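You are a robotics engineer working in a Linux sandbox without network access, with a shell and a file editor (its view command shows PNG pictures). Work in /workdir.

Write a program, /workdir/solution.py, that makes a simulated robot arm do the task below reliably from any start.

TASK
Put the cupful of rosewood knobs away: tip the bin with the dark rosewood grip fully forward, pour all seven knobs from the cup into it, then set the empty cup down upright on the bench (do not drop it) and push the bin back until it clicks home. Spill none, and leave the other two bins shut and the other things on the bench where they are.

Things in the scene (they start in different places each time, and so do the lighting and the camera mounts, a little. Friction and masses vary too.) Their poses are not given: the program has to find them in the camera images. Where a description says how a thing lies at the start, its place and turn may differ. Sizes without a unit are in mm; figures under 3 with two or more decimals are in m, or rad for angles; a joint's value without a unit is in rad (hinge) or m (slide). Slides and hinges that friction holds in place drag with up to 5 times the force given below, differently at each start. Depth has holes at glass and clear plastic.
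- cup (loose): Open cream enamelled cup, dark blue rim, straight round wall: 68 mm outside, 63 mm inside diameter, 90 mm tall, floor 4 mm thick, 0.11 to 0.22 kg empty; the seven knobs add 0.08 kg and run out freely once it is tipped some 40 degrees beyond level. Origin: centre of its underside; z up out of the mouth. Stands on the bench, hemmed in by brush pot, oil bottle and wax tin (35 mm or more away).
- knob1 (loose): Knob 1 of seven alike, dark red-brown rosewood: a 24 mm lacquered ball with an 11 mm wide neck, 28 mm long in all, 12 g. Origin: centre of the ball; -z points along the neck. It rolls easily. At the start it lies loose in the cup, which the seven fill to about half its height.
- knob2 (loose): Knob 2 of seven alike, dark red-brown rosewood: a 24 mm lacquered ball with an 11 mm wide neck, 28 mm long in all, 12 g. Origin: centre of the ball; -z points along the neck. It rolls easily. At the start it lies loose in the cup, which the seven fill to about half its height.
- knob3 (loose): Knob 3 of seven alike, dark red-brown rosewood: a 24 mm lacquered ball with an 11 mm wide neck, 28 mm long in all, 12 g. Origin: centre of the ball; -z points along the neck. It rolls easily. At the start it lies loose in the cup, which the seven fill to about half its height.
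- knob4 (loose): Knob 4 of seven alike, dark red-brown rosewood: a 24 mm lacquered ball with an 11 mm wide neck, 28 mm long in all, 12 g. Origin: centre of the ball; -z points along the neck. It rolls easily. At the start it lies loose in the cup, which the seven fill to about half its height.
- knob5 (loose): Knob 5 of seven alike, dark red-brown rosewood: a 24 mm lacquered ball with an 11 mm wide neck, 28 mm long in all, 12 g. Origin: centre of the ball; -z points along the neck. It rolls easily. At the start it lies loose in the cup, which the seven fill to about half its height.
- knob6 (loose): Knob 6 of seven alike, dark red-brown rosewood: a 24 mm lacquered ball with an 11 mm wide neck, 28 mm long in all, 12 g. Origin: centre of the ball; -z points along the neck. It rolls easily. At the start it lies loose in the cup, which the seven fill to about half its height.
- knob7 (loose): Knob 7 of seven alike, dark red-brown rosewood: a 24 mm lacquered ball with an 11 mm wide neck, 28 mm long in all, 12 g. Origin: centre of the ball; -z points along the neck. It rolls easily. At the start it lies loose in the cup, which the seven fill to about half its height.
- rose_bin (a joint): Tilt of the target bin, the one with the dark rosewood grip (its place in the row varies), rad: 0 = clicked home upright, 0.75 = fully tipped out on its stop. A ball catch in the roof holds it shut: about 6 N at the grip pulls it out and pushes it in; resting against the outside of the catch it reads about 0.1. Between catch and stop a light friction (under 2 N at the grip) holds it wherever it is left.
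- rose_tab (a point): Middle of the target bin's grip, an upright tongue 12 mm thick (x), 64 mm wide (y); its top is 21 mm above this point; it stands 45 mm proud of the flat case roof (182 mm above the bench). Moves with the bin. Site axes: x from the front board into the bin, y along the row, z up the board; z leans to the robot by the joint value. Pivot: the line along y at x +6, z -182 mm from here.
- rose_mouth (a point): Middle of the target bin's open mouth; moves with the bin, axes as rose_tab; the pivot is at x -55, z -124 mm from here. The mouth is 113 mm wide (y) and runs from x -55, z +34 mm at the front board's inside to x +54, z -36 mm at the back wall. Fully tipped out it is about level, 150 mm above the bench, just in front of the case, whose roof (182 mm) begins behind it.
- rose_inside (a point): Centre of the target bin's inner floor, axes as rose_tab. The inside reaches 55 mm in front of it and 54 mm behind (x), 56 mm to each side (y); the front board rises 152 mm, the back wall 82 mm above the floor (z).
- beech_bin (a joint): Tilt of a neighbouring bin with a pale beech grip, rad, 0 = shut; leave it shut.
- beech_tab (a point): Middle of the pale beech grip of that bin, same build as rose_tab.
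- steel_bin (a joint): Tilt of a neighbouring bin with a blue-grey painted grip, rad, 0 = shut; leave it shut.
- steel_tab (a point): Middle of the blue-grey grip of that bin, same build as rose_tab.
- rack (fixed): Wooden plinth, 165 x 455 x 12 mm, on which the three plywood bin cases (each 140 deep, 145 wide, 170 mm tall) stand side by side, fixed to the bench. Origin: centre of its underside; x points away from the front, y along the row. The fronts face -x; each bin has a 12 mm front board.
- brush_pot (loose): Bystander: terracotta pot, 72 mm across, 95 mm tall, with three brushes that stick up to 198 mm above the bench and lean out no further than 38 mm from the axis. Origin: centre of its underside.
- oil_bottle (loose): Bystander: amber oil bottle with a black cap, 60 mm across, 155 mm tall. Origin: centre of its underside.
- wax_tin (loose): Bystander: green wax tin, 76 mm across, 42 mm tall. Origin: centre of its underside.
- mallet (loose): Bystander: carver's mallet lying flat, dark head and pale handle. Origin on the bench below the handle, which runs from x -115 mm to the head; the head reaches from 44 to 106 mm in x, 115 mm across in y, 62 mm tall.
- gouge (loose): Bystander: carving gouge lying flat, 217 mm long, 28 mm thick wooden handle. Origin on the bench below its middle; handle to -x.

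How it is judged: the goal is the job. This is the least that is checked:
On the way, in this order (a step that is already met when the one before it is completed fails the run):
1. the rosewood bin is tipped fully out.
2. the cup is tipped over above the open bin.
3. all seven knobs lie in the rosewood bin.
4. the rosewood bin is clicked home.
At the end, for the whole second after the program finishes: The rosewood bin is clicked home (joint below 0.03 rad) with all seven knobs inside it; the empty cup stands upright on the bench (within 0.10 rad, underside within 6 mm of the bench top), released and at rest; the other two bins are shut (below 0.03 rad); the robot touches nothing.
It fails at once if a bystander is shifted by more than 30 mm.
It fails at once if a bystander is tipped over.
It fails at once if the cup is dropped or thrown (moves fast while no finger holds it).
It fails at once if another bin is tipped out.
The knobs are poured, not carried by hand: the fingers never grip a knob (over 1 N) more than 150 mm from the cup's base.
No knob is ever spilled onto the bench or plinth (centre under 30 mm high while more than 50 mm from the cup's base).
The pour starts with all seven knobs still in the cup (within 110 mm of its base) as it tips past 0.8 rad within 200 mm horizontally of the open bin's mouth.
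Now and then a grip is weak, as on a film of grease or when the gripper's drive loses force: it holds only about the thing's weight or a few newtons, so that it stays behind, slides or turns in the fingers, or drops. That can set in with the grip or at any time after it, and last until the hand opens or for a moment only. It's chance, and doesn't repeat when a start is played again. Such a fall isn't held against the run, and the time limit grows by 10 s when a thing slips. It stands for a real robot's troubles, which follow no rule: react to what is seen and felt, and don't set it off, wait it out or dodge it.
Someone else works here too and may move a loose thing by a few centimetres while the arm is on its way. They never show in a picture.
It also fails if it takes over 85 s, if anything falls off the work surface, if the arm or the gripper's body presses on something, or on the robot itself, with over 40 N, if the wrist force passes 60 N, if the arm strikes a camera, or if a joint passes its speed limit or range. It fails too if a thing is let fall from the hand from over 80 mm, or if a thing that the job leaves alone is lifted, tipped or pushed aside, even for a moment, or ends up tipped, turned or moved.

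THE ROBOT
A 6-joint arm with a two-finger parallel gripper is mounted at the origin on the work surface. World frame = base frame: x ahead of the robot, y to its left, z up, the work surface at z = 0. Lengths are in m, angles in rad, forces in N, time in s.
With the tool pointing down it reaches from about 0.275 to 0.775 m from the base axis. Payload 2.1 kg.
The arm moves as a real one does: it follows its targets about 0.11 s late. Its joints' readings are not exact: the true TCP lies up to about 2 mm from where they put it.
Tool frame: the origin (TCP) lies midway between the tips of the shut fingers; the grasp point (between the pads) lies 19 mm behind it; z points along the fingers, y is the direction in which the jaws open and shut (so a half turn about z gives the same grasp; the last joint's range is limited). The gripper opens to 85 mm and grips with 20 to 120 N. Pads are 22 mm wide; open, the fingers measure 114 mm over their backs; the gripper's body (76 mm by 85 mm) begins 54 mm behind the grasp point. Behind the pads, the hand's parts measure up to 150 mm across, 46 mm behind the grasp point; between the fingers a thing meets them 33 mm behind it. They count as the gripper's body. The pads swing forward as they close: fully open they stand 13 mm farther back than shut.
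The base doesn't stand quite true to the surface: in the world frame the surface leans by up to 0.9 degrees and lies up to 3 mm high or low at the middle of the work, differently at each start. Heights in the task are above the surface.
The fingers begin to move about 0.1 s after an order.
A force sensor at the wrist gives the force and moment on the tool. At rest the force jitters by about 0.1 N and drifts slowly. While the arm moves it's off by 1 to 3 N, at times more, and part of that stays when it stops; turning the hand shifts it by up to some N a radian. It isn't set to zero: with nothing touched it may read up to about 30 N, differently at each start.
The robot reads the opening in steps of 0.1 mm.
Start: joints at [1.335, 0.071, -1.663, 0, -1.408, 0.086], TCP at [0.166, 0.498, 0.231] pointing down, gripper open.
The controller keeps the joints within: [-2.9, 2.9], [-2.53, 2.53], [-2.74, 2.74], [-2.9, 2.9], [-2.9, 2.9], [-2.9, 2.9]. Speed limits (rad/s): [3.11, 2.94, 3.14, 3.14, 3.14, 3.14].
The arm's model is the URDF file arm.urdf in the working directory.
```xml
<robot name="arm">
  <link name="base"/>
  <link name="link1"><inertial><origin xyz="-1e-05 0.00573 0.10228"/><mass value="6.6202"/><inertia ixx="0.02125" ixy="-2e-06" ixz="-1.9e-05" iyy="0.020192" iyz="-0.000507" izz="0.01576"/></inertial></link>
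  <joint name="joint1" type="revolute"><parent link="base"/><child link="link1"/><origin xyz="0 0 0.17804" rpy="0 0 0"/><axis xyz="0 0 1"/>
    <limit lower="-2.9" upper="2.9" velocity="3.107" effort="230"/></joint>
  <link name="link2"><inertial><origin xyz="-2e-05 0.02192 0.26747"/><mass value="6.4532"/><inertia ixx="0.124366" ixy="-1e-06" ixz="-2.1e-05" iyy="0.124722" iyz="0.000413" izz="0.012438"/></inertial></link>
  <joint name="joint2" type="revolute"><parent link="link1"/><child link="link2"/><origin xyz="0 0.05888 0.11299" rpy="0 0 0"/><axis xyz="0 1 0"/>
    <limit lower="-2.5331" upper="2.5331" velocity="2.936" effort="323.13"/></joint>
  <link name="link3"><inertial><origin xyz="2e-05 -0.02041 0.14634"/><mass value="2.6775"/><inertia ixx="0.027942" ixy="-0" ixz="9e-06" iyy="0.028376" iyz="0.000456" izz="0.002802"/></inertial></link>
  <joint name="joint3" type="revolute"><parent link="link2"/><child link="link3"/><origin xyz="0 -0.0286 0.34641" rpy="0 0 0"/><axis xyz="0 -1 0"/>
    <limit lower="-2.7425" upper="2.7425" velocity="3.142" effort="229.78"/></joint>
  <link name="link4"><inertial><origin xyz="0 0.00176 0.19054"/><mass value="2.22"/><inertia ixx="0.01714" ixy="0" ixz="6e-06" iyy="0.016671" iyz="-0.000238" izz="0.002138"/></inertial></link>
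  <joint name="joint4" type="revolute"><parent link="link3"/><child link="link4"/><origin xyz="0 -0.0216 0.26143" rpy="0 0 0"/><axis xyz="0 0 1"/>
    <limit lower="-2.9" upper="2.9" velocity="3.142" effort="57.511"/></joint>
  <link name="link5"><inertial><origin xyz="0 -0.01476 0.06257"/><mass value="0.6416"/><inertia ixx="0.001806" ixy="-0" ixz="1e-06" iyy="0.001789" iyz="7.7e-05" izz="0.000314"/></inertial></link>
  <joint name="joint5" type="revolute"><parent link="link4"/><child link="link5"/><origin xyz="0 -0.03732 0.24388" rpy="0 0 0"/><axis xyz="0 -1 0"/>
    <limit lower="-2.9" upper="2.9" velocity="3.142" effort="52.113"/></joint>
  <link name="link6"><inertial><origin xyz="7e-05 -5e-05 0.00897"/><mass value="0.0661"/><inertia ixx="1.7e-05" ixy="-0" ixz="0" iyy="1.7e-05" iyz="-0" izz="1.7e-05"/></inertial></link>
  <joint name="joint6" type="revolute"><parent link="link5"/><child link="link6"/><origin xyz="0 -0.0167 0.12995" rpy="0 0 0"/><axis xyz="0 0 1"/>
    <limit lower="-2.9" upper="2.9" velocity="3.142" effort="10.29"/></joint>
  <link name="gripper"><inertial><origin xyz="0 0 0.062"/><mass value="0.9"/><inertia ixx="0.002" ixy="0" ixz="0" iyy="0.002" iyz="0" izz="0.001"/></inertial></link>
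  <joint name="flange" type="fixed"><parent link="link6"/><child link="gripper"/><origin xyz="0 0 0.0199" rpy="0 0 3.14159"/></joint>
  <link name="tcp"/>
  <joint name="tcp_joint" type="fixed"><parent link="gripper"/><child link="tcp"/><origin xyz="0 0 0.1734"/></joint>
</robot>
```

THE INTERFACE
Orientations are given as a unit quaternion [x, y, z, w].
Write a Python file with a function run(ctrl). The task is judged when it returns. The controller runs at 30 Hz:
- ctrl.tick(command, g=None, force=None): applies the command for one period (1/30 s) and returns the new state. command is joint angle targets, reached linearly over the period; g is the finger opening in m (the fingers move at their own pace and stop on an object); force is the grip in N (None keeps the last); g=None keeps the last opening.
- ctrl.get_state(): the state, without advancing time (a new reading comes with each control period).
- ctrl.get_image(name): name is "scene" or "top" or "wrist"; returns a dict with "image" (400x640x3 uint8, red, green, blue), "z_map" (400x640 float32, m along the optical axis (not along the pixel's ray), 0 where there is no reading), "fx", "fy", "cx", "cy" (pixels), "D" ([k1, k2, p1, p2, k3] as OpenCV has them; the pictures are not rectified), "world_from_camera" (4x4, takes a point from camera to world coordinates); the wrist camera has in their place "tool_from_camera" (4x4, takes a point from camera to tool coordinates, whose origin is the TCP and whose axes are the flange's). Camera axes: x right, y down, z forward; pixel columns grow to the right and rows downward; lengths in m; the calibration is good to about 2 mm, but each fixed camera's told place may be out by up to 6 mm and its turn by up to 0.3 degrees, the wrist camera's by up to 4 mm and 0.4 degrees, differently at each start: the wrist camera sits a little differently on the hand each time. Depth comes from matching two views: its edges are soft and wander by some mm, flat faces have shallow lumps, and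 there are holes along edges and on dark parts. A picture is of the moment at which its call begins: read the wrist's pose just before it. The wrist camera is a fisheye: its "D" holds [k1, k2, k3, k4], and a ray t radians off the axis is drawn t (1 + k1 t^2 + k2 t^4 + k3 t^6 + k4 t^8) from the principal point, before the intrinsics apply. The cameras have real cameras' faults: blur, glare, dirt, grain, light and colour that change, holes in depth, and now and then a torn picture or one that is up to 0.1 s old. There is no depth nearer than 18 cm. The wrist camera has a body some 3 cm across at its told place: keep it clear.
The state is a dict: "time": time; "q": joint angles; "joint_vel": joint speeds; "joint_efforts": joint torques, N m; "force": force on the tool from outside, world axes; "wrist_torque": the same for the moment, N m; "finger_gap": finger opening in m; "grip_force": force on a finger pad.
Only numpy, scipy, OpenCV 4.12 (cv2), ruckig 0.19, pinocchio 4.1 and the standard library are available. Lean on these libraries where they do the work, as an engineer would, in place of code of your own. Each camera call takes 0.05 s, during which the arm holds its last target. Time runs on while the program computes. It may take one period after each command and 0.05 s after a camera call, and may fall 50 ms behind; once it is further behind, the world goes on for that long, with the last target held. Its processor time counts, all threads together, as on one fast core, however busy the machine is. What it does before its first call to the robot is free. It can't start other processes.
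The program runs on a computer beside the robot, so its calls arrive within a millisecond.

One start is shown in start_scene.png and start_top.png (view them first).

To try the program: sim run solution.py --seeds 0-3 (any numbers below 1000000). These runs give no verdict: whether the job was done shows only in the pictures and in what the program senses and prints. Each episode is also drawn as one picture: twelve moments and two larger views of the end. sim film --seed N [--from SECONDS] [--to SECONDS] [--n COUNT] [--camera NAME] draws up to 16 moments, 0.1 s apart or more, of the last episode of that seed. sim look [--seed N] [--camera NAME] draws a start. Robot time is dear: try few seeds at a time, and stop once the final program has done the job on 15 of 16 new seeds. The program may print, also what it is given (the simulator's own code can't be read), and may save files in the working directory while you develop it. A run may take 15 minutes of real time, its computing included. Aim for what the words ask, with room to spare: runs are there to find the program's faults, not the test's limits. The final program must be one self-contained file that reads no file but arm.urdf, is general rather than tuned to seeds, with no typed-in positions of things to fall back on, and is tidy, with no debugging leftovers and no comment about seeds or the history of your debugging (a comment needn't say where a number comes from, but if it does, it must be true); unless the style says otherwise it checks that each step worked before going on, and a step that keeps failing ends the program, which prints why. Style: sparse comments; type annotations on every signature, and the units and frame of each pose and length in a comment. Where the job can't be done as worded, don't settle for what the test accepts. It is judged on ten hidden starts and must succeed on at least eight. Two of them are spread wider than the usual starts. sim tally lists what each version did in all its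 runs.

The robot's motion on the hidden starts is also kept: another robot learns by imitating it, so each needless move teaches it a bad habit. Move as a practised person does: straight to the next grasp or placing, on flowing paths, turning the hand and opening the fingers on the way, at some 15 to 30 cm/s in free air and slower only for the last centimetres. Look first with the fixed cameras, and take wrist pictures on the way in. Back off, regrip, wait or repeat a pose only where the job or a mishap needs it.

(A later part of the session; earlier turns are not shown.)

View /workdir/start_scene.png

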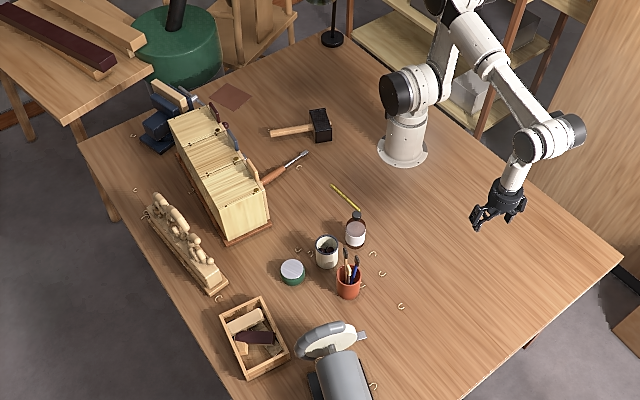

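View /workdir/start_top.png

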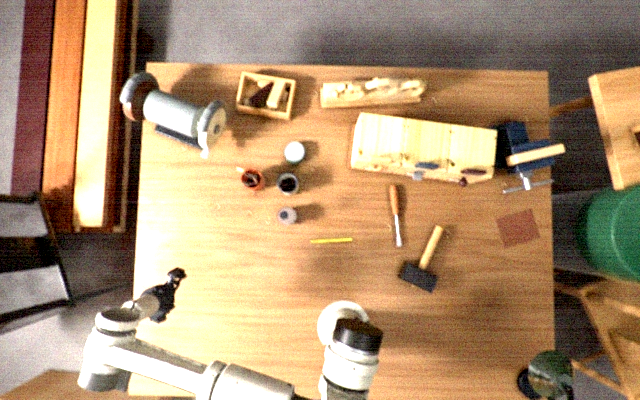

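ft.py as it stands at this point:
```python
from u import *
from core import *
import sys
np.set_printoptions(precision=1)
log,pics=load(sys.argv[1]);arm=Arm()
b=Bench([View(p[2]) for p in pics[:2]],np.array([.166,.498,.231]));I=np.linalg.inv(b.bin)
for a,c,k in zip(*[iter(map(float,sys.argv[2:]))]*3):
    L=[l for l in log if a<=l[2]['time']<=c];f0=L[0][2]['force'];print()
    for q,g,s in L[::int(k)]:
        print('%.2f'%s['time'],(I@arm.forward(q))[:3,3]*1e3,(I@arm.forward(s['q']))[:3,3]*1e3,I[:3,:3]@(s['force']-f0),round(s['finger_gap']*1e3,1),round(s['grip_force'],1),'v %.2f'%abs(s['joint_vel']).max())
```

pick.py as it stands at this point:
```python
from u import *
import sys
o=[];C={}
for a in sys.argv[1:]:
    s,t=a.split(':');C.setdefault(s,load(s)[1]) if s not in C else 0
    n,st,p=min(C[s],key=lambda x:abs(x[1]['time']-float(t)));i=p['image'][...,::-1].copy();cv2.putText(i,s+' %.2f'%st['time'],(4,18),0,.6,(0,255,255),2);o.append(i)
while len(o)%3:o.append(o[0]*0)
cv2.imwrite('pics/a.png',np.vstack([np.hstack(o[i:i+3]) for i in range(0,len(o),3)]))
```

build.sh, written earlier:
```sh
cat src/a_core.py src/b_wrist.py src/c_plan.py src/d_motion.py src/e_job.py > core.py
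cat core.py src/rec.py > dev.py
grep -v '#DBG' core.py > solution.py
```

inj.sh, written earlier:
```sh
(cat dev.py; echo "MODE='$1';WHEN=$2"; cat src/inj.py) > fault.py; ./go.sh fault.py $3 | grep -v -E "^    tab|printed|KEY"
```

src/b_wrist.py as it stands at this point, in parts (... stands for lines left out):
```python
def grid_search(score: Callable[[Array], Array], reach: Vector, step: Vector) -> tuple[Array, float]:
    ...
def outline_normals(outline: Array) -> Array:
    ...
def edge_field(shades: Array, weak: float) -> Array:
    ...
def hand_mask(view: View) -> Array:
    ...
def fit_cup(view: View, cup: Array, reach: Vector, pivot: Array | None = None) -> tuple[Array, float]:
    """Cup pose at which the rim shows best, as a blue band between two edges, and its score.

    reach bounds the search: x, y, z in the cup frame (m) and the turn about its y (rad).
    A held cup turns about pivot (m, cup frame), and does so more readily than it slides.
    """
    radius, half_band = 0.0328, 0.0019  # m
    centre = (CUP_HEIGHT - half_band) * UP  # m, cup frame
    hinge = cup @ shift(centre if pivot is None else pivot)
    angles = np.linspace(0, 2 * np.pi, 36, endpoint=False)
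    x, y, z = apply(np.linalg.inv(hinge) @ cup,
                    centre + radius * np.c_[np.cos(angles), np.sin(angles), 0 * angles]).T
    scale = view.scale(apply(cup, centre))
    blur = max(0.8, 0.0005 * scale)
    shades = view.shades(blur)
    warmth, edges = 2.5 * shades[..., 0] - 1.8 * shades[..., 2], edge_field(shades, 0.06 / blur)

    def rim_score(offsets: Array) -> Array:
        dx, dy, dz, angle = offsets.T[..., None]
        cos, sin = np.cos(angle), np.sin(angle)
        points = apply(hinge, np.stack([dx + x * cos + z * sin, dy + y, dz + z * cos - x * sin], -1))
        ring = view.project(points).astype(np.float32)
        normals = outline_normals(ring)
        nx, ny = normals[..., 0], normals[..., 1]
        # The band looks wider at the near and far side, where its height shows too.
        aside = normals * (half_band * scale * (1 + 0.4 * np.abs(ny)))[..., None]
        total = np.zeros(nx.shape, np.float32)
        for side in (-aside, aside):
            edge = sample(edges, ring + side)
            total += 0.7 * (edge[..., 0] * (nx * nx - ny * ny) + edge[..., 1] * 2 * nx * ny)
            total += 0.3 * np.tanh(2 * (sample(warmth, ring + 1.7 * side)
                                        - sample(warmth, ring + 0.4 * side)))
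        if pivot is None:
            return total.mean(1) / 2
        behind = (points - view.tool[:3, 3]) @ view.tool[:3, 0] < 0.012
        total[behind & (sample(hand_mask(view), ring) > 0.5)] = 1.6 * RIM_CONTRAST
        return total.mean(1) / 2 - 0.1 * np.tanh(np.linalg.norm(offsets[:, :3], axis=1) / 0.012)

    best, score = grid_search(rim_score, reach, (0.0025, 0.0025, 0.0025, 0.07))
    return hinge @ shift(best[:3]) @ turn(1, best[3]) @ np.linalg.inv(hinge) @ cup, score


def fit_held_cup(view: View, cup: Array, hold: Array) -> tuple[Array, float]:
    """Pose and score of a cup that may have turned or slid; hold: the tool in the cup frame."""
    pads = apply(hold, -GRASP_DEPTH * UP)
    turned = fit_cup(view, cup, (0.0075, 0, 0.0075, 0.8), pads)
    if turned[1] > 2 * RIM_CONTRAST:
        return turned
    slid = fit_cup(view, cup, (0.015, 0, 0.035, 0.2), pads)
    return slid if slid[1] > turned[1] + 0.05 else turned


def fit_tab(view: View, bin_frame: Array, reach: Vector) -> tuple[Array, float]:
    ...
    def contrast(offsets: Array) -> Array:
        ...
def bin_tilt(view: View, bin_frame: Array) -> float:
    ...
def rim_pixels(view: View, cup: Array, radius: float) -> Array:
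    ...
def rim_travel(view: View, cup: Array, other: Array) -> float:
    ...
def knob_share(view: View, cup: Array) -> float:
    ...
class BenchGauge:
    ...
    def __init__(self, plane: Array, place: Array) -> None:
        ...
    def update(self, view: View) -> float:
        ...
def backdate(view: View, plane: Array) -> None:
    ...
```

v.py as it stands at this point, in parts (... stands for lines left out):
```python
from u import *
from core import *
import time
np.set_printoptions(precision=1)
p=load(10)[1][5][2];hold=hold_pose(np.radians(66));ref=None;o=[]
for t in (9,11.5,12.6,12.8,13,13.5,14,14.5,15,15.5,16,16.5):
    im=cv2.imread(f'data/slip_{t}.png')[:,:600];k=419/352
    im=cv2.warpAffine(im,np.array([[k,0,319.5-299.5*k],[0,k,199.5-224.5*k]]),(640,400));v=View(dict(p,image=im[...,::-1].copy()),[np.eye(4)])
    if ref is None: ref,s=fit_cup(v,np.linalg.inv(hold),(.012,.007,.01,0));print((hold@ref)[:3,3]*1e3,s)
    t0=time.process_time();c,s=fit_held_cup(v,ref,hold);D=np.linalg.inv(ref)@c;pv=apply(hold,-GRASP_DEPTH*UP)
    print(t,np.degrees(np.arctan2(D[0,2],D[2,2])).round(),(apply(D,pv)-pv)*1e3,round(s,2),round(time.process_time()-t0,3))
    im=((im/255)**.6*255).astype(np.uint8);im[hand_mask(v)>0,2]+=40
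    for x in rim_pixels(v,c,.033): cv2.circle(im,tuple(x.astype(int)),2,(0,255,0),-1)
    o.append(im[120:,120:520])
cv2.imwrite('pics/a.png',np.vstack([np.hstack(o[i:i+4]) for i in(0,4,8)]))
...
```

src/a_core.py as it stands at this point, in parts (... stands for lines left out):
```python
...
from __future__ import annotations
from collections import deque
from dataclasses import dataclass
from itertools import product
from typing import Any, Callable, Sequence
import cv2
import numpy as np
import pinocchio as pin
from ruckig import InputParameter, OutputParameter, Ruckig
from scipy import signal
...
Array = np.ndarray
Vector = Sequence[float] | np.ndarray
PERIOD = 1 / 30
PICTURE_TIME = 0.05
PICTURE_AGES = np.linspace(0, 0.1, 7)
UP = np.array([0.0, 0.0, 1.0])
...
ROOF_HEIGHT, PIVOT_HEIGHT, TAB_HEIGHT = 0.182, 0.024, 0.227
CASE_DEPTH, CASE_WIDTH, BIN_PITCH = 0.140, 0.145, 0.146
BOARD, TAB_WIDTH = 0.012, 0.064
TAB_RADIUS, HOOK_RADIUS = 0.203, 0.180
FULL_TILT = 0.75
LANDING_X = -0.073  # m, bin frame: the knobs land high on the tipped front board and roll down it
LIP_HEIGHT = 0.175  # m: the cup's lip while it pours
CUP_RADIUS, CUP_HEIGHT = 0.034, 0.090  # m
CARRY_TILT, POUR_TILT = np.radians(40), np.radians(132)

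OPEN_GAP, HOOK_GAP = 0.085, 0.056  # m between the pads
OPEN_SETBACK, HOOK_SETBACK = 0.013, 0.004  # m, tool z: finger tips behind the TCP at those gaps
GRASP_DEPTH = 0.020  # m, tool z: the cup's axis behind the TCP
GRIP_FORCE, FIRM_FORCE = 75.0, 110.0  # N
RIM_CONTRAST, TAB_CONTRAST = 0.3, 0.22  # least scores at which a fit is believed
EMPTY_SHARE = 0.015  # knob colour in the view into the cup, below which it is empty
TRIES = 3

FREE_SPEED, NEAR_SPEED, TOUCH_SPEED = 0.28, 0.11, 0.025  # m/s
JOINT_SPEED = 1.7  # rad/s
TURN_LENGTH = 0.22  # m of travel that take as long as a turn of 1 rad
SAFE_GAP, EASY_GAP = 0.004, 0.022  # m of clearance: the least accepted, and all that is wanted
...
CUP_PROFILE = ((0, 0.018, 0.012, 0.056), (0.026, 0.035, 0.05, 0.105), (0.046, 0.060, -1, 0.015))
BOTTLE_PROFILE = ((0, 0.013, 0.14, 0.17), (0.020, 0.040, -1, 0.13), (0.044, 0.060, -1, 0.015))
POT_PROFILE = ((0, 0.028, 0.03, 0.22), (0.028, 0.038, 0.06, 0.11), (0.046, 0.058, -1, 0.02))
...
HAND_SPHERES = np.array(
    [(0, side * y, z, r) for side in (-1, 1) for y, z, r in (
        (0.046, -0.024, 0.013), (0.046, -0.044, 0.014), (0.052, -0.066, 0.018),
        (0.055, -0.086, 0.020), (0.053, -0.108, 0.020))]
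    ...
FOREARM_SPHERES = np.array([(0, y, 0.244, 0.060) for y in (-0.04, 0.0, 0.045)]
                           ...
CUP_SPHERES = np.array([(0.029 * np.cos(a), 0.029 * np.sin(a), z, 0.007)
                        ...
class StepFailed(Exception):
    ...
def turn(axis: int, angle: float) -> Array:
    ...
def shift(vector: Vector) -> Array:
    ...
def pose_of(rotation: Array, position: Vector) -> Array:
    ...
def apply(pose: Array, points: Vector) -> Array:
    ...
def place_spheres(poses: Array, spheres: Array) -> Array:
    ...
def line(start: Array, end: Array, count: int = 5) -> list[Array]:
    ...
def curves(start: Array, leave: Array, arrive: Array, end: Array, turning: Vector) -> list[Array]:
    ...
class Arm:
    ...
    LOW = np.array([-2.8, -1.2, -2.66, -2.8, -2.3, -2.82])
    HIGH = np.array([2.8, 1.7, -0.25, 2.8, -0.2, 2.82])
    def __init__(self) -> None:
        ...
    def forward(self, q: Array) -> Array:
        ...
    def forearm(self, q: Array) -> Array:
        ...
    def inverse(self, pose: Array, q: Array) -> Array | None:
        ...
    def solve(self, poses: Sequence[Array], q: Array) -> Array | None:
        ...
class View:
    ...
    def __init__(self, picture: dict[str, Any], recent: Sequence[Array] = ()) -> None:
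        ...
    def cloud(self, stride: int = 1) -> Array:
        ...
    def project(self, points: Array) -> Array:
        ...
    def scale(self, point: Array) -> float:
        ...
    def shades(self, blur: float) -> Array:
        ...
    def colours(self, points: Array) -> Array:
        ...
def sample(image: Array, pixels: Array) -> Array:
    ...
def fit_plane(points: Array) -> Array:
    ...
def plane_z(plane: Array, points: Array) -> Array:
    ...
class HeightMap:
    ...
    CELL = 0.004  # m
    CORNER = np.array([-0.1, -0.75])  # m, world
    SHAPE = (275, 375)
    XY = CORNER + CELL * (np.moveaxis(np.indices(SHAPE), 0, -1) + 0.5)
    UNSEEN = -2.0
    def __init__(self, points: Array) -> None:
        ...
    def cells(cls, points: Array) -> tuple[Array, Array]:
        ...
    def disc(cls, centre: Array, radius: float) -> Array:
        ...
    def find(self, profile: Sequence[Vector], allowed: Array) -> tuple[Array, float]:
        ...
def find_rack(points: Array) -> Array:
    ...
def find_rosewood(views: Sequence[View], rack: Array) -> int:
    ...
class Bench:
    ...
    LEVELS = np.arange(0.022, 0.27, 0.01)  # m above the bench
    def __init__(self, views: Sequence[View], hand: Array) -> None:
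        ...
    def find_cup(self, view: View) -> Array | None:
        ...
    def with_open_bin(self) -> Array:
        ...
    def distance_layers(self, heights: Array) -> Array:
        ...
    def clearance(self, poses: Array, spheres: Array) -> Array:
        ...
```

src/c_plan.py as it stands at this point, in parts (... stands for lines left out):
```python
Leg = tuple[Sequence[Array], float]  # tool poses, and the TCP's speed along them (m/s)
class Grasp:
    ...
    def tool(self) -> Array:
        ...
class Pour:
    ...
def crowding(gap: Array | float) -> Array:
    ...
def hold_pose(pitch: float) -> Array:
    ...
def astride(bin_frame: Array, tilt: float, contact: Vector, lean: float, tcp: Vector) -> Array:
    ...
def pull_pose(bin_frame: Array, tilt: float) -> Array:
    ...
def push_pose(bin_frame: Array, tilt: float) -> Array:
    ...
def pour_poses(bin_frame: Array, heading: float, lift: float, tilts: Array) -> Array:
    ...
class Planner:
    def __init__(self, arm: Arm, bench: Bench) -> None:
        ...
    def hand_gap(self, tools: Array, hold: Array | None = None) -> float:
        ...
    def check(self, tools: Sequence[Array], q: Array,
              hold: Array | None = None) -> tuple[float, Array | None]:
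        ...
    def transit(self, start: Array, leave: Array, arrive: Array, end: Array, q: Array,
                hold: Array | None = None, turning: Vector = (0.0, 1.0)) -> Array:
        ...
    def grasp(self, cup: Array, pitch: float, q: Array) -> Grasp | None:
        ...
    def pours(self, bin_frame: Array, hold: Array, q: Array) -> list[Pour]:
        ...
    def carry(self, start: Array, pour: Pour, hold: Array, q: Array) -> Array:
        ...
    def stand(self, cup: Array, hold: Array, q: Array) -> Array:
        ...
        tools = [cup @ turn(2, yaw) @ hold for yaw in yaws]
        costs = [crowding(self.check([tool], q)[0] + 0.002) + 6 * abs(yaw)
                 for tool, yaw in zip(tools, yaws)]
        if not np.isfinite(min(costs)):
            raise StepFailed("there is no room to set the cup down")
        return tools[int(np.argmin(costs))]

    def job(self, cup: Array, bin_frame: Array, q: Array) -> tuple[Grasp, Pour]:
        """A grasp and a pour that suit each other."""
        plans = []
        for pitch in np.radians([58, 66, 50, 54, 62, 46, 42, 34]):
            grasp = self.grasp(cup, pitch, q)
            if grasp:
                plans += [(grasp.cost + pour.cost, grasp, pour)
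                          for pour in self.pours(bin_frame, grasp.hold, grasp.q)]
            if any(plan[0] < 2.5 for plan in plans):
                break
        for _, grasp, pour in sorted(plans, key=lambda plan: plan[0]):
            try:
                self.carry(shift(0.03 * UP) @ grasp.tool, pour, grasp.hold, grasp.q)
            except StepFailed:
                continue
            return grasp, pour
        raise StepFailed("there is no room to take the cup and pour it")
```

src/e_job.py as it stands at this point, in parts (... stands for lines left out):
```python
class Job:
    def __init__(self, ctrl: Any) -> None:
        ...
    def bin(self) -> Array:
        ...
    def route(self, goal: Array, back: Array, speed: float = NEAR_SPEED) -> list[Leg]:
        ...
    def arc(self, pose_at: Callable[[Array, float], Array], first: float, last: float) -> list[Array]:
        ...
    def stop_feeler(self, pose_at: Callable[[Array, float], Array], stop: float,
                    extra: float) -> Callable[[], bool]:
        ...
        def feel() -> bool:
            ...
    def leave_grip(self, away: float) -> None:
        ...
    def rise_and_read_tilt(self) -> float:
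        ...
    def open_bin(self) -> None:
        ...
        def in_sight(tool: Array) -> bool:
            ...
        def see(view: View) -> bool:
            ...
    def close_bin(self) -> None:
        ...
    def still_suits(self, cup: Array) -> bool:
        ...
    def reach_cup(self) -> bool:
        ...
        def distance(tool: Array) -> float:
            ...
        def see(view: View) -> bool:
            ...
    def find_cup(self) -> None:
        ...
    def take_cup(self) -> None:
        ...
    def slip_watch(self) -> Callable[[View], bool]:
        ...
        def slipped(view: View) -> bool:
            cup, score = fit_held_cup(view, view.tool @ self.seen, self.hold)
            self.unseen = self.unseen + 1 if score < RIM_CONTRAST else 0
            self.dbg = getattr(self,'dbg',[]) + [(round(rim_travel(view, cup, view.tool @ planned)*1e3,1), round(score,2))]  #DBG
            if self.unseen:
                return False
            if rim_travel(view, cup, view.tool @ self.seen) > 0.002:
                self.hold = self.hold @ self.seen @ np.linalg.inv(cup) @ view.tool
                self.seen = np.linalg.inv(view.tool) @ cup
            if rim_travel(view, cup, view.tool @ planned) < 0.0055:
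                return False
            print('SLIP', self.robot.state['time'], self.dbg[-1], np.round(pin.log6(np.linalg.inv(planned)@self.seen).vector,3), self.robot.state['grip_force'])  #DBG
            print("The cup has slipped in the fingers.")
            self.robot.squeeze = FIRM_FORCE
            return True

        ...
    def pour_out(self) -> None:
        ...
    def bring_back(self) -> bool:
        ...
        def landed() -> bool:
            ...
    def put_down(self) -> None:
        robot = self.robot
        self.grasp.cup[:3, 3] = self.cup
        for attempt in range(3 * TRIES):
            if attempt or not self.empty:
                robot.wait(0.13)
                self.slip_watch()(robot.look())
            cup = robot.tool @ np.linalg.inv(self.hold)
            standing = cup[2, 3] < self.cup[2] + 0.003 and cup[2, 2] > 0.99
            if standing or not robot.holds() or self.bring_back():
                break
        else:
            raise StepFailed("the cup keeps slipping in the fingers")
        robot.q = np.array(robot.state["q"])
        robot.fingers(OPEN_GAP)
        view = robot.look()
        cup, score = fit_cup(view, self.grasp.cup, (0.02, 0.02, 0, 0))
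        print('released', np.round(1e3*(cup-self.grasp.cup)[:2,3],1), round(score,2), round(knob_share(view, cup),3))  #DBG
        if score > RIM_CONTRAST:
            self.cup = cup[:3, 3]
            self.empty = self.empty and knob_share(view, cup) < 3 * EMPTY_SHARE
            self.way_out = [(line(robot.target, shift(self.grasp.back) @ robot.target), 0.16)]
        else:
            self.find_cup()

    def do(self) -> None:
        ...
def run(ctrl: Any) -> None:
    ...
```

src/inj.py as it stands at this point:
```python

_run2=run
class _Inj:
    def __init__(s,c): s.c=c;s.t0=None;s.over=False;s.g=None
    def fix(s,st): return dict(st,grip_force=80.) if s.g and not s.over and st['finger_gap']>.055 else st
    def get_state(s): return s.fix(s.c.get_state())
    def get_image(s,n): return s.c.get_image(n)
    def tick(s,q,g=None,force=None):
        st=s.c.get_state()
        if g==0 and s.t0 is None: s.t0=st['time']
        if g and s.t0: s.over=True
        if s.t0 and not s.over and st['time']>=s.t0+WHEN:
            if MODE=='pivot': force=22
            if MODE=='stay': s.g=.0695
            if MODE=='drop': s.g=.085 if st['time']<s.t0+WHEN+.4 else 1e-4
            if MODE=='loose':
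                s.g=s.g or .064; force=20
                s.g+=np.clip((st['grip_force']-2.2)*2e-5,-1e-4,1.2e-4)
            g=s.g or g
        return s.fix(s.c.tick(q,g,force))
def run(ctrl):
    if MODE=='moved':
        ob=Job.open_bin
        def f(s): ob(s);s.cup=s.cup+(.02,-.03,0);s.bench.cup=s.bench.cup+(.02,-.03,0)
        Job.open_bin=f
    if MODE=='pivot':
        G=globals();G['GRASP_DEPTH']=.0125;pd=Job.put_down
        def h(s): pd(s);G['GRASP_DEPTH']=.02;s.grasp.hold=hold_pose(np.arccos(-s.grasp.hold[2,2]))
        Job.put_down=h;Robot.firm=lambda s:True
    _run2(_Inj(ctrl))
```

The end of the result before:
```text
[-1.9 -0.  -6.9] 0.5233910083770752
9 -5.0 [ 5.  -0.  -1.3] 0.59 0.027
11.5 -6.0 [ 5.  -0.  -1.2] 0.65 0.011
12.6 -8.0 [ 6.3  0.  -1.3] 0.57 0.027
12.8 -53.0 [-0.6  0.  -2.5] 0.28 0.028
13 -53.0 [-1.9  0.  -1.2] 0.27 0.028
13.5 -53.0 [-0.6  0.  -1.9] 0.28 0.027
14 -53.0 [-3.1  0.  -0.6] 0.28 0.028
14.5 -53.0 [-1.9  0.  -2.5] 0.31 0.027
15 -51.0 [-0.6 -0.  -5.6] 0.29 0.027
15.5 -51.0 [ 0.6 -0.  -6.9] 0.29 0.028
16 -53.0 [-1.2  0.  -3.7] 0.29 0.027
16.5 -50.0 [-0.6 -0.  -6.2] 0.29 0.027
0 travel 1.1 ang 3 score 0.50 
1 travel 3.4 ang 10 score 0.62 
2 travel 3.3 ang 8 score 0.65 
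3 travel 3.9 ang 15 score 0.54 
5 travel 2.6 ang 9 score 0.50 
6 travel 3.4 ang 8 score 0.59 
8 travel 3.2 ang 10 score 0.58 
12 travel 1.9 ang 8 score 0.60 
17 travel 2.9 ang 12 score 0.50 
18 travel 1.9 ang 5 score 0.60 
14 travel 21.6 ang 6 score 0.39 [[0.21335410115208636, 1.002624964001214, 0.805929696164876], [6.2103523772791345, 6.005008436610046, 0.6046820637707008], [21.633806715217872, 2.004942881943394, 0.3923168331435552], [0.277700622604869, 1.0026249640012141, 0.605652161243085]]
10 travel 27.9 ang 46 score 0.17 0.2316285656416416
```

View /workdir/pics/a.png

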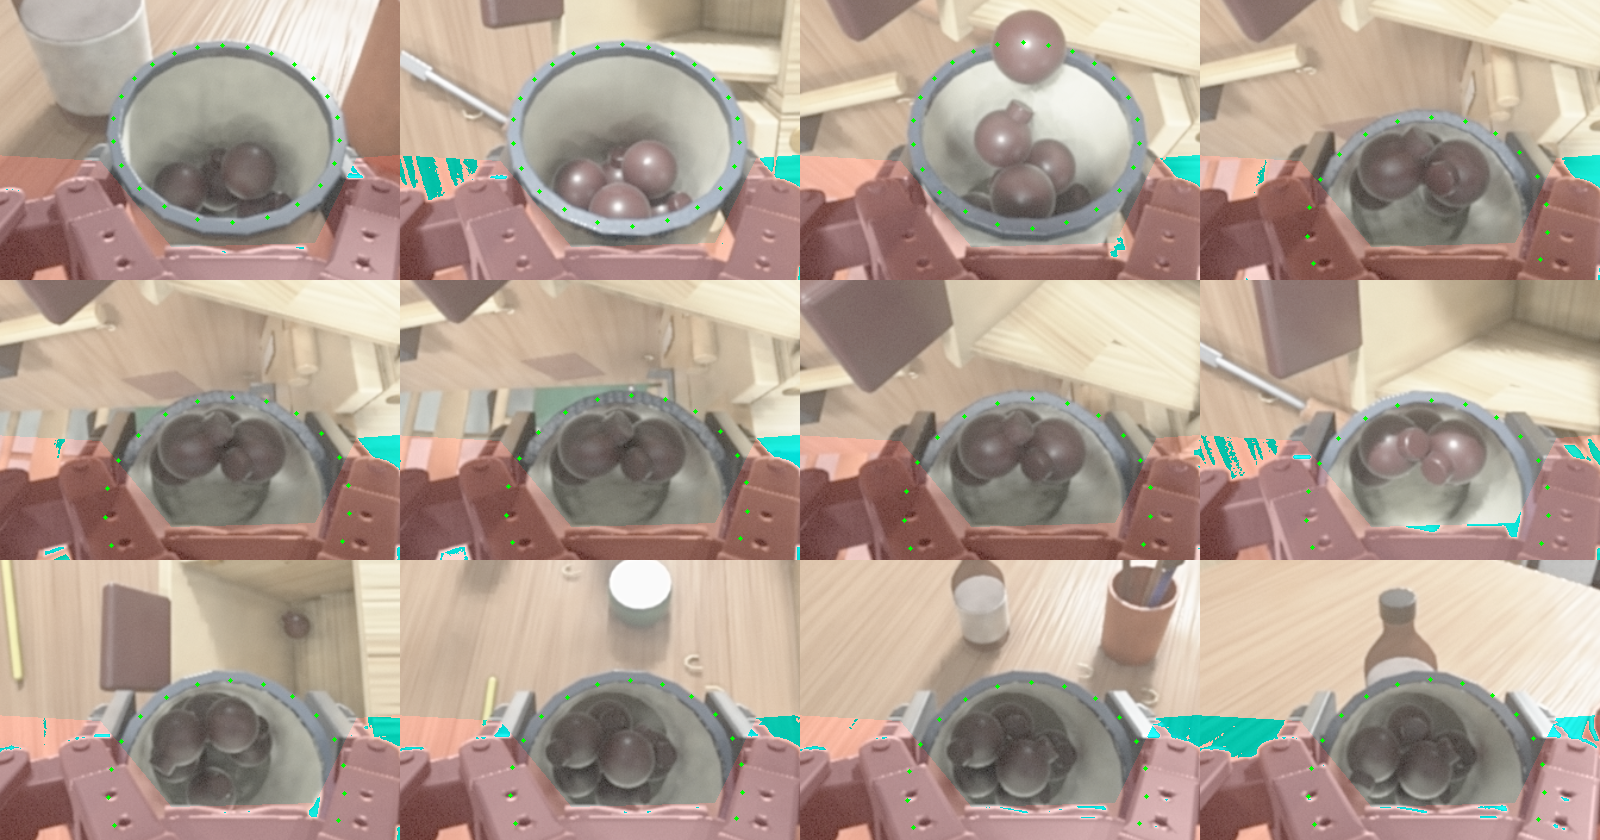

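```bash
cd /workdir; python3 - <<'E'
s=open('src/b_wrist.py').read()
s=s.replace("""        total[behind & (sample(hand_mask(view), ring) > 0.5)] = 1.6 * RIM_CONTRAST
        return total.mean(1) / 2 - 0.1 * np.tanh(np.linalg.norm(offsets[:, :3], axis=1) / 0.012)
""","""        shown = ~(behind & (sample(hand_mask(view), ring) > 0.5))
        return ((total * shown).mean(1) / (0.3 + 1.7 * shown.mean(1))
                - 0.1 * np.tanh(np.hypot(dx, dz)[:, 0] / 0.012))
""").replace("(0.0075, 0, 0.0075, 0.8)","(0.005, 0.0025, 0.005, 1.1)")
open('src/b_wrist.py','w').write(s)
E
sh build.sh; sed -i 's/(.012,.007,.01,0));print/(.012,.007,.01,.2));print/' v.py; OPENBLAS_NUM_THREADS=1 python3 v.py
```

View /workdir/pics/a.png

```text
[10.5  0.  -8.9] 0.6332871913909912
9 -0.0 [-0.  0.  0.] 0.65 0.036
11.5 -1.0 [-0.   0.   0.6] 0.69 0.035
12.6 -2.0 [-0.   0.   0.6] 0.6 0.036
12.8 -56.0 [-0.   3.1  0. ] 0.34 0.056
13 -54.0 [-0.6  3.8 -0.6] 0.34 0.056
13.5 -53.0 [-0.   3.1 -1.9] 0.33 0.055
14 -56.0 [-0.6  3.8  0.6] 0.37 0.056
14.5 -56.0 [ 0.6  0.  -0.6] 0.4 0.055
15 -54.0 [ 1.2  1.9 -4.4] 0.4 0.055
15.5 -53.0 [  5.    0.6 -10. ] 0.44 0.055
16 -56.0 [-0.  -1.2  0. ] 0.37 0.056
16.5 -55.0 [ 3.1  1.9 -5.6] 0.39 0.056
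0 travel 1.3 ang 4 score 0.51 
1 travel 3.4 ang 10 score 0.66 
2 travel 3.6 ang 9 score 0.70 
3 travel 5.5 ang 23 score 0.59 
5 travel 2.5 ang 19 score 0.58 
6 travel 3.5 ang 8 score 0.59 
8 travel 3.7 ang 11 score 0.68 
12 travel 3.6 ang 16 score 0.62 
17 travel 2.9 ang 12 score 0.58 
18 travel 2.1 ang 5 score 0.62 
14 travel 21.6 ang 18 score 0.49 [[0.21335410115208636, 1.002624964001214, 0.805929696164876], [6.2103523772791345, 6.005008436610046, 0.6453126990790425], [21.633806715217872, 2.004942881943394, 0.4850756833324699], [1.2976333288595037, 1.0026249640012141, 0.7868350581848621]]
10 travel 27.7 ang 52 score 0.16 0.2737351848894633
```

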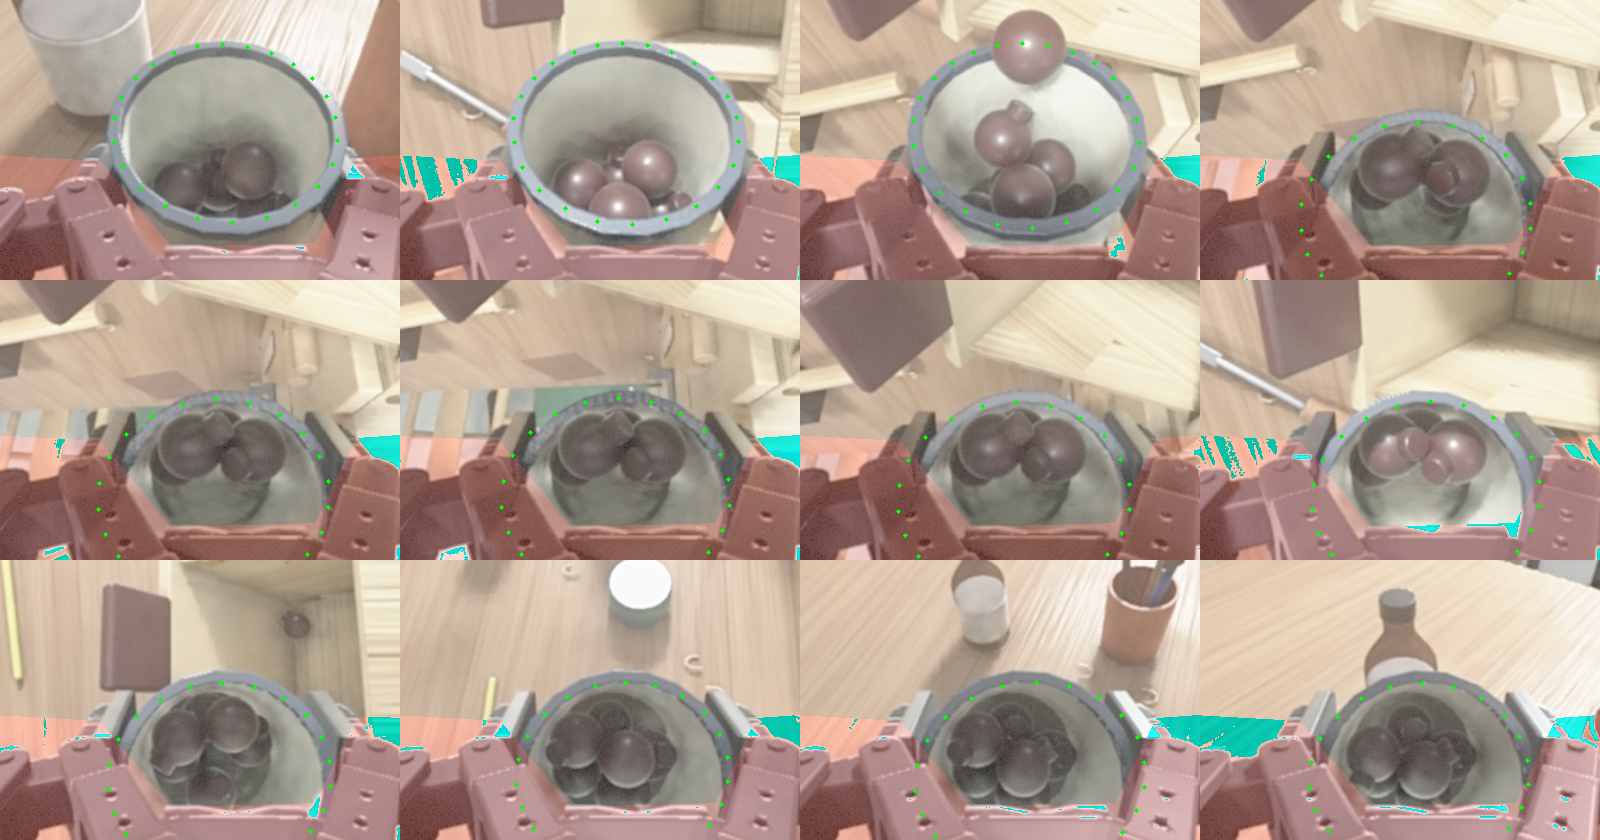

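```bash
cd /workdir; python3 - <<'E'
s=open('src/b_wrist.py').read()
a=s.index("        shown = ~(");b=s.index("\n    best, score = grid_search(rim_score")
s=s[:a]+"""        total[behind & (sample(hand_mask(view), ring) > 0.5)] = 2 * HIDDEN_CONTRAST
        return total.mean(1) / 2 - 0.1 * np.tanh(np.hypot(dx, dz)[:, 0] / 0.012)
"""+s[b:]
s=s.replace("(0.005, 0.0025, 0.005, 1.1)","(0.0075, 0, 0.0075, 1.1)")
open('src/b_wrist.py','w').write(s)
s=open('src/a_core.py').read()
s=s.replace("EMPTY_SHARE =","HIDDEN_CONTRAST = 0.24  # score given to the part of the rim that the hand hides\nEMPTY_SHARE =")
open('src/a_core.py','w').write(s)
s=open('src/c_plan.py').read()
s=s.replace("    def job(self",'''    def refuge(self, grasp: Grasp, hold: Array) -> Array:
        """A place (m, world) near the grasp's where a cup held askew has room to rock upright."""
        def merit(offset: Array) -> float:
            cup = shift(offset) @ grasp.cup
            room = self.bench.clearance(cup[None], CUP_SPHERES)[0]
            hand = self.check([cup @ grasp.hold, cup @ hold], grasp.q)[0]
            return float(min(room, 0.065) + 3 * min(hand, 0.015) - 0.1 * np.linalg.norm(offset))

        steps = (0, -0.02, 0.02, -0.04, 0.04)
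        return grasp.cup[:3, 3] + max((np.array([x, y, 0]) for x, y in product(steps, steps)), key=merit)

    def job(self''')
open('src/c_plan.py','w').write(s)
s=open('src/e_job.py').read()
s=s.replace("self.unseen + 1 if score < RIM_CONTRAST","self.unseen + 1 if score < HIDDEN_CONTRAST + 0.015")
s=s.replace("""            if standing or not robot.holds() or self.bring_back():
                break
""","""            print('hold', np.degrees(np.arccos(-self.hold[2,2])).round(), np.round(apply(self.hold,-GRASP_DEPTH*UP)*1e3), self.dbg[-2:])  #DBG
            if standing or not robot.holds():
                break
            if not moved_aside and self.hold[:3, 2] @ self.grasp.hold[:3, 2] < np.cos(0.35):
                self.cup = self.grasp.cup[:3, 3] = self.planner.refuge(self.grasp, self.hold)
                moved_aside = True
            if self.bring_back():
                break
""").replace("        for attempt in range(3 * TRIES):","        moved_aside = False\n        for attempt in range(3 * TRIES):")
open('src/e_job.py','w').write(s)
s=open('src/inj.py').read()
s=s.replace("    _run2(_Inj","""    if MODE=='turned':
        po=Job.pour_out
        def k(s):
            Job.pour_out=po;R=s.robot;R.fingers(.074);pv=s.grasp.cup@shift(apply(s.hold,-GRASP_DEPTH*UP));pv[:3,3]=apply(R.target,-GRASP_DEPTH*UP)
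            T=shift(.005*UP)@pv@turn(1,WHEN)@np.linalg.inv(pv)@R.target
            R.move([(line(R.target,T,10),.2)]);R.squeeze=25;R.fingers(0.);print('TRUE pitch',np.degrees(np.arccos(-T[2,2])),R.state['finger_gap'],R.state['grip_force'])
            R.move([(line(T,shift(.15*UP)@T),.2)])
        Job.pour_out=k
    _run2(_Inj""")
open('src/inj.py','w').write(s)
E
sh build.sh; OPENBLAS_NUM_THREADS=1 python3 v.py | cut -c1-60; sh inj.sh turned 0.785 203 | grep -v "  cup 0"; sh inj.sh turned 0.6 0 | grep -v "  cup 0"; sim tally | tail -2
```

```text
[10.5  0.  -8.9] 0.6332871913909912
9 -0.0 [-0.  0.  0.] 0.65 0.014
11.5 -1.0 [-0.   0.   0.6] 0.69 0.015
12.6 -2.0 [-0.   0.   0.6] 0.6 0.015
12.8 -55.0 [-0.  0.  0.] 0.3 0.035
13 -55.0 [-0.  0.  0.] 0.29 0.035
13.5 -53.0 [-0. -0. -0.] 0.29 0.035
14 -55.0 [-0.  0.  0.] 0.29 0.036
14.5 -56.0 [-0.  0.  0.] 0.34 0.035
15 -56.0 [-0.  0.  0.] 0.32 0.035
15.5 -56.0 [-0.  0.  0.] 0.33 0.034
16 -56.0 [-0.   0.  -0.6] 0.31 0.035
16.5 -56.0 [-0.  0.  0.] 0.32 0.035
0 travel 1.1 ang 3 score 0.50 
1 travel 3.4 ang 10 score 0.62 
2 travel 3.3 ang 8 score 0.65 
3 travel 3.9 ang 15 score 0.54 
5 travel 2.6 ang 9 score 0.50 
6 travel 3.4 ang 8 score 0.59 
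8 travel 3.2 ang 10 score 0.58 
12 travel 1.9 ang 8 score 0.60 
17 travel 2.9 ang 12 score 0.50 
18 travel 1.9 ang 5 score 0.60 
14 travel 21.6 ang 6 score 0.39 [[0.21335410115208636, 1.002
10 travel 27.5 ang 52 score 0.19 0.2578469514846802
seed 203: ran (23.12 s, 0.47 s of it while the program computed)
  peaks (forces smoothed over 0.04 s; joint_speed as a share of its limit): {'wrist_N': 26.93, 'joint_speed': 0.49}
    open True 5.3667 [ 0.6 -0.1  0.3]
    plan pitch 58.0 yaw 114.0 costs -0.3 1.0
    grip 8.525 0.06692 83.1 [ 2.5 -0.  -2.5] 0.75
    TRUE pitch 13.022813815688849 0.0686 24.348459765315056
    SLIP 11.675 (21.6, 0.42) [ 0.049  0.    -0.002 -0.    -0.84   0.   ] 29.138181433081627
    The cup has slipped in the fingers.
    hold 10.0 [ 5. -0. 63.] [(21.6, 0.42)]
    down False True 12.7917 [-0.2  0.2  5.5] maxslip 21.6 minscore 0.42
    released [ 0.8 -1.7] 0.48 0.238
    grip 15.675 0.06608 121.9 [ 3.1 -0.  -4.4] 0.76
    SLIP 16.1917 (18.3, 0.42) [ 0.048  0.    -0.001 -0.    -0.788  0.   ] 131.16557402078723
    The cup has slipped in the fingers.
    hold 13.0 [ 4. -0. 62.] [(18.3, 0.42), (0.3, 0.45)]
    down False True 17.8417 [-0.7 -0.6  6.5] maxslip 21.6 minscore 0.42
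    released [11.2 -0.5] 0.09 0.018
    Looking for the cup again.
    find_cup 0.15312550961971283 [ 0.4282787   0.27830353 -0.00287569]
    fixed top [ 0.36744183  0.2422801  -0.00262599]
    plan pitch 58.0 yaw 150.0 costs -0.1 1.0
    Looking for the cup again.
    find_cup 0.12361635267734528 [ 0.40869183  0.2660301  -0.00386427]
    fixed top [ 0.36783778  0.24183316 -0.00262283]
    Looking for the cup again.
    find_cup 0.12306923419237137 [ 0.40971278  0.26620816 -0.0038812 ]
    fixed top [ 0.36820832  0.24342383 -0.00262605]
    Looking for the cup again.
    find_cup 0.12283209711313248 [ 0.41195832  0.26529883 -0.0038761 ]
    fixed top [ 0.36851211  0.24217272 -0.00262084]
    Looking for the cup again.
    find_cup 0.12014605104923248 [ 0.41413711  0.26404772 -0.00387939]
    fixed top [ 0.36717052  0.2432951  -0.00263034]
    Looking for the cup again.
    find_cup 0.12802840769290924 [ 0.29029552  0.2201701  -0.00389563]
    fixed top [ 0.36403466  0.24039087 -0.00263554]
    Looking for the cup again.
    find_cup 0.13397973775863647 [ 0.29090966  0.21726587 -0.00389438]
    fixed top [ 0.3672157   0.24330449 -0.00263016]
    Stopped: the cup cannot be gripped.
seed 203 drawn, picture: /workdir/pics/film_57_203.png
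1 run
seed 0: ran (31.69 s, 0.31 s of it while the program computed)
  peaks (forces smoothed over 0.04 s; joint_speed as a share of its limit): {'wrist_N': 23.39, 'joint_speed': 0.44}
    open True 5.675 [-1.3 -0.1 -1.6]
    plan pitch 58.0 yaw 114.0 costs -0.2 1.0
    grip 8.9 0.06509999999999999 82.1 [ 1.2 -0.  -1.2] 0.61
    TRUE pitch 23.622533075083275 0.06663999999999999 25.462211818671676
    SLIP 11.85 (15.5, 0.41) [ 0.036 -0.    -0.002  0.    -0.612 -0.   ] 28.448497352574122
    The cup has slipped in the fingers.
    hold 23.0 [ 2.  0. 62.] [(15.5, 0.41)]
    down False True 13.0333 [0.2 0.4 4.3] maxslip 15.5 minscore 0.39
    released [0.9 1.1] 0.36 0.021
    grip 15.4167 0.06426 120.4 [ 3.1 -0.  -3.8] 0.61
    hold 58.0 [ 0.  0. 60.] [(0.4, 0.54), (0.6, 0.53)]
    down False True 24.5667 [0.4 0.1 1.1] maxslip 15.5 minscore 0.39
    released [0.6 1.7] 0.47 0.0
    close True 29.4833 [ 0.1 -0.  -0.3]
    tilt -0.002
    Done: the cup is empty and standing, and the bin is shut.
seed 0 drawn, picture: /workdir/pics/film_58_0.png
1 run
version 17, fault.py: 1 runs, on seeds 0; peak wrist force 23 N, highest fall 58 mm, largest shift of a thing to be left alone 0 mm
The program as it stands hasn't run.
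```

```bash
cd /workdir; python3 ft.py 203 15.35 16.4 1 16.9 18.2 2| cut -c1-6,28-; python3 pick.py 203:8.55 203:15.7 203:16.2 203:16.6 203:18.2 203:18.6
```

View /workdir/pics/a.png

```text

15.38 ] [-264.9  324.4   19.5] [0. 0. 0.] 85.0 0.0 v 0.01
15.41 ] [-264.9  324.5   19.7] [ 0.1 -0.2  0.2] 85.0 0.0 v 0.01
15.44 ] [-264.9  324.7   19.8] [ 0.  -0.1  0.3] 85.0 0.0 v 0.01
15.47 ] [-264.9  324.8   19.9] [-0.2 -0.   0.1] 81.6 0.0 v 0.00
15.51 ] [-264.9  324.8   19.9] [ 0.  -0.2  0.1] 77.3 0.0 v 0.00
15.54 ] [-265.   324.9   20. ] [-0.4 -0.3  0.1] 72.8 0.0 v 0.00
15.57 ] [-265.   325.    20.1] [-0.  -8.  14.7] 68.2 33.2 v 0.06
15.61 ] [-265.1  325.3   20.7] [-1.7 -0.9  3.4] 66.1 121.0 v 0.01
15.64 ] [-265.1  325.3   20.7] [-0.1 -0.6  3.4] 66.1 122.0 v 0.02
15.68 ] [-265.1  325.3   20.7] [-0.5 -0.8  3.3] 66.1 121.9 v 0.00
15.76 ] [-265.1  325.3   20.7] [-0.2 -0.9  3.2] 66.1 121.8 v 0.01
15.79 ] [-265.1  325.3   20.7] [-0.1 -0.7  3.4] 66.1 121.9 v 0.01
15.82 ] [-265.1  325.3   20.7] [-0.3 -0.4  3.4] 66.1 121.8 v 0.01
15.86 ] [-265.1  325.3   20.7] [ 0.1 -0.6  3.5] 66.1 121.9 v 0.01
15.89 ] [-265.1  325.3   20.7] [0.1 0.1 3.3] 66.1 121.8 v 0.02
15.93 ] [-265.   325.3   20.7] [0.3 0.  1.6] 66.1 122.0 v 0.03
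15.96 ] [-265.   325.2   20.8] [-0.5  0.1 -2.5] 65.9 123.1 v 0.05
15.99 ] [-264.9  325.    21.1] [-0.1 -0.3 -3.5] 65.9 125.9 v 0.06
16.02 ] [-264.8  324.9   21.7] [-0.6  0.2 -3.9] 65.9 127.1 v 0.08
16.06 ] [-264.9  324.8   23. ] [ 0.3 -0.8 -3.1] 65.8 131.9 v 0.12
16.09 ] [-265.   324.8   24.9] [-0.5  0.9 -4.3] 65.8 131.7 v 0.15
16.12 ] [-265.1  324.8   27.2] [ 1.  -0.7 -2.4] 65.8 137.9 v 0.18
16.16 ] [-265.1  324.8   29.9] [ 1.8 -0.5  8.8] 65.7 158.6 v 0.40
16.19 ] [-265.3  325.1   33.5] [-2.  -2.1 -5.8] 65.1 131.2 v 0.22
16.27 ] [-264.4  324.9   40.3] [-0.5  0.5 -2.1] 65.1 130.1 v 0.20
16.31 ] [-264.4  324.9   43.2] [-0.1  0.3 -2.7] 65.1 130.1 v 0.20
16.34 ] [-264.6  324.7   46.2] [-0.6 -0.5 -3.4] 65.1 130.3 v 0.22
16.38 ] [-264.7  324.6   49.6] [-0.8 -0.7 -3. ] 65.1 130.3 v 0.23

16.91 ] [-264.5  321.4   56.1] [0. 0. 0.] 65.1 130.2 v 0.45
16.98 ] [-264.8  320.3   54.5] [-0.  -0.  -0.2] 65.1 130.2 v 0.75
17.04 ] [-265.   319.5   53.9] [0.1 1.  0.5] 65.1 130.2 v 0.99
17.11 ] [-264.9  319.1   54.3] [0.5 0.2 1.3] 65.1 130.2 v 1.15
17.18 ] [-264.6  318.7   54.7] [-0.6  1.7  2.1] 65.1 130.0 v 1.39
17.29 ] [-264.9  318.9   54.9] [-1.   2.1  2.1] 65.1 130.1 v 1.42
17.36 ] [-263.6  316.8   52.7] [-0.5 -1.   0.4] 65.1 130.0 v 1.50
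17.43 ] [-263.5  316.7   50.9] [-0.7 -0.2  0.2] 65.1 130.2 v 1.38
17.49 ] [-263.4  317.8   48.4] [-0.6  0.3  1. ] 65.1 129.9 v 1.06
17.56 ] [-263.2  319.2   44.3] [-0.6  1.5  1. ] 65.1 130.1 v 0.63
17.62 ] [-263.1  319.9   38.2] [-1.   2.1  0.6] 65.1 130.1 v 0.27
17.69 ] [-262.7  319.1   30.9] [-0.4  1.2  0.9] 65.1 130.1 v 0.21
17.81 ] [-261.8  316.7   20.7] [-0.6  0.   0.5] 65.1 130.1 v 0.10
17.88 ] [-261.5  317.    19.1] [-9.9  1.5 35.5] 65.1 133.9 v 0.02
17.94 ] [-261.2  317.    19.2] [-4.8  0.7 19.6] 65.1 132.3 v 0.01
18.01 ] [-260.8  316.4   19.1] [-0.4  0.5  4.2] 73.2 0.0 v 0.01
18.07 ] [-260.7  316.2   19. ] [-0.5  0.5  3.9] 82.0 0.0 v 0.00
18.14 ] [-260.8  316.2   19.1] [-0.7  0.7  3.7] 85.0 0.0 v 0.01
```

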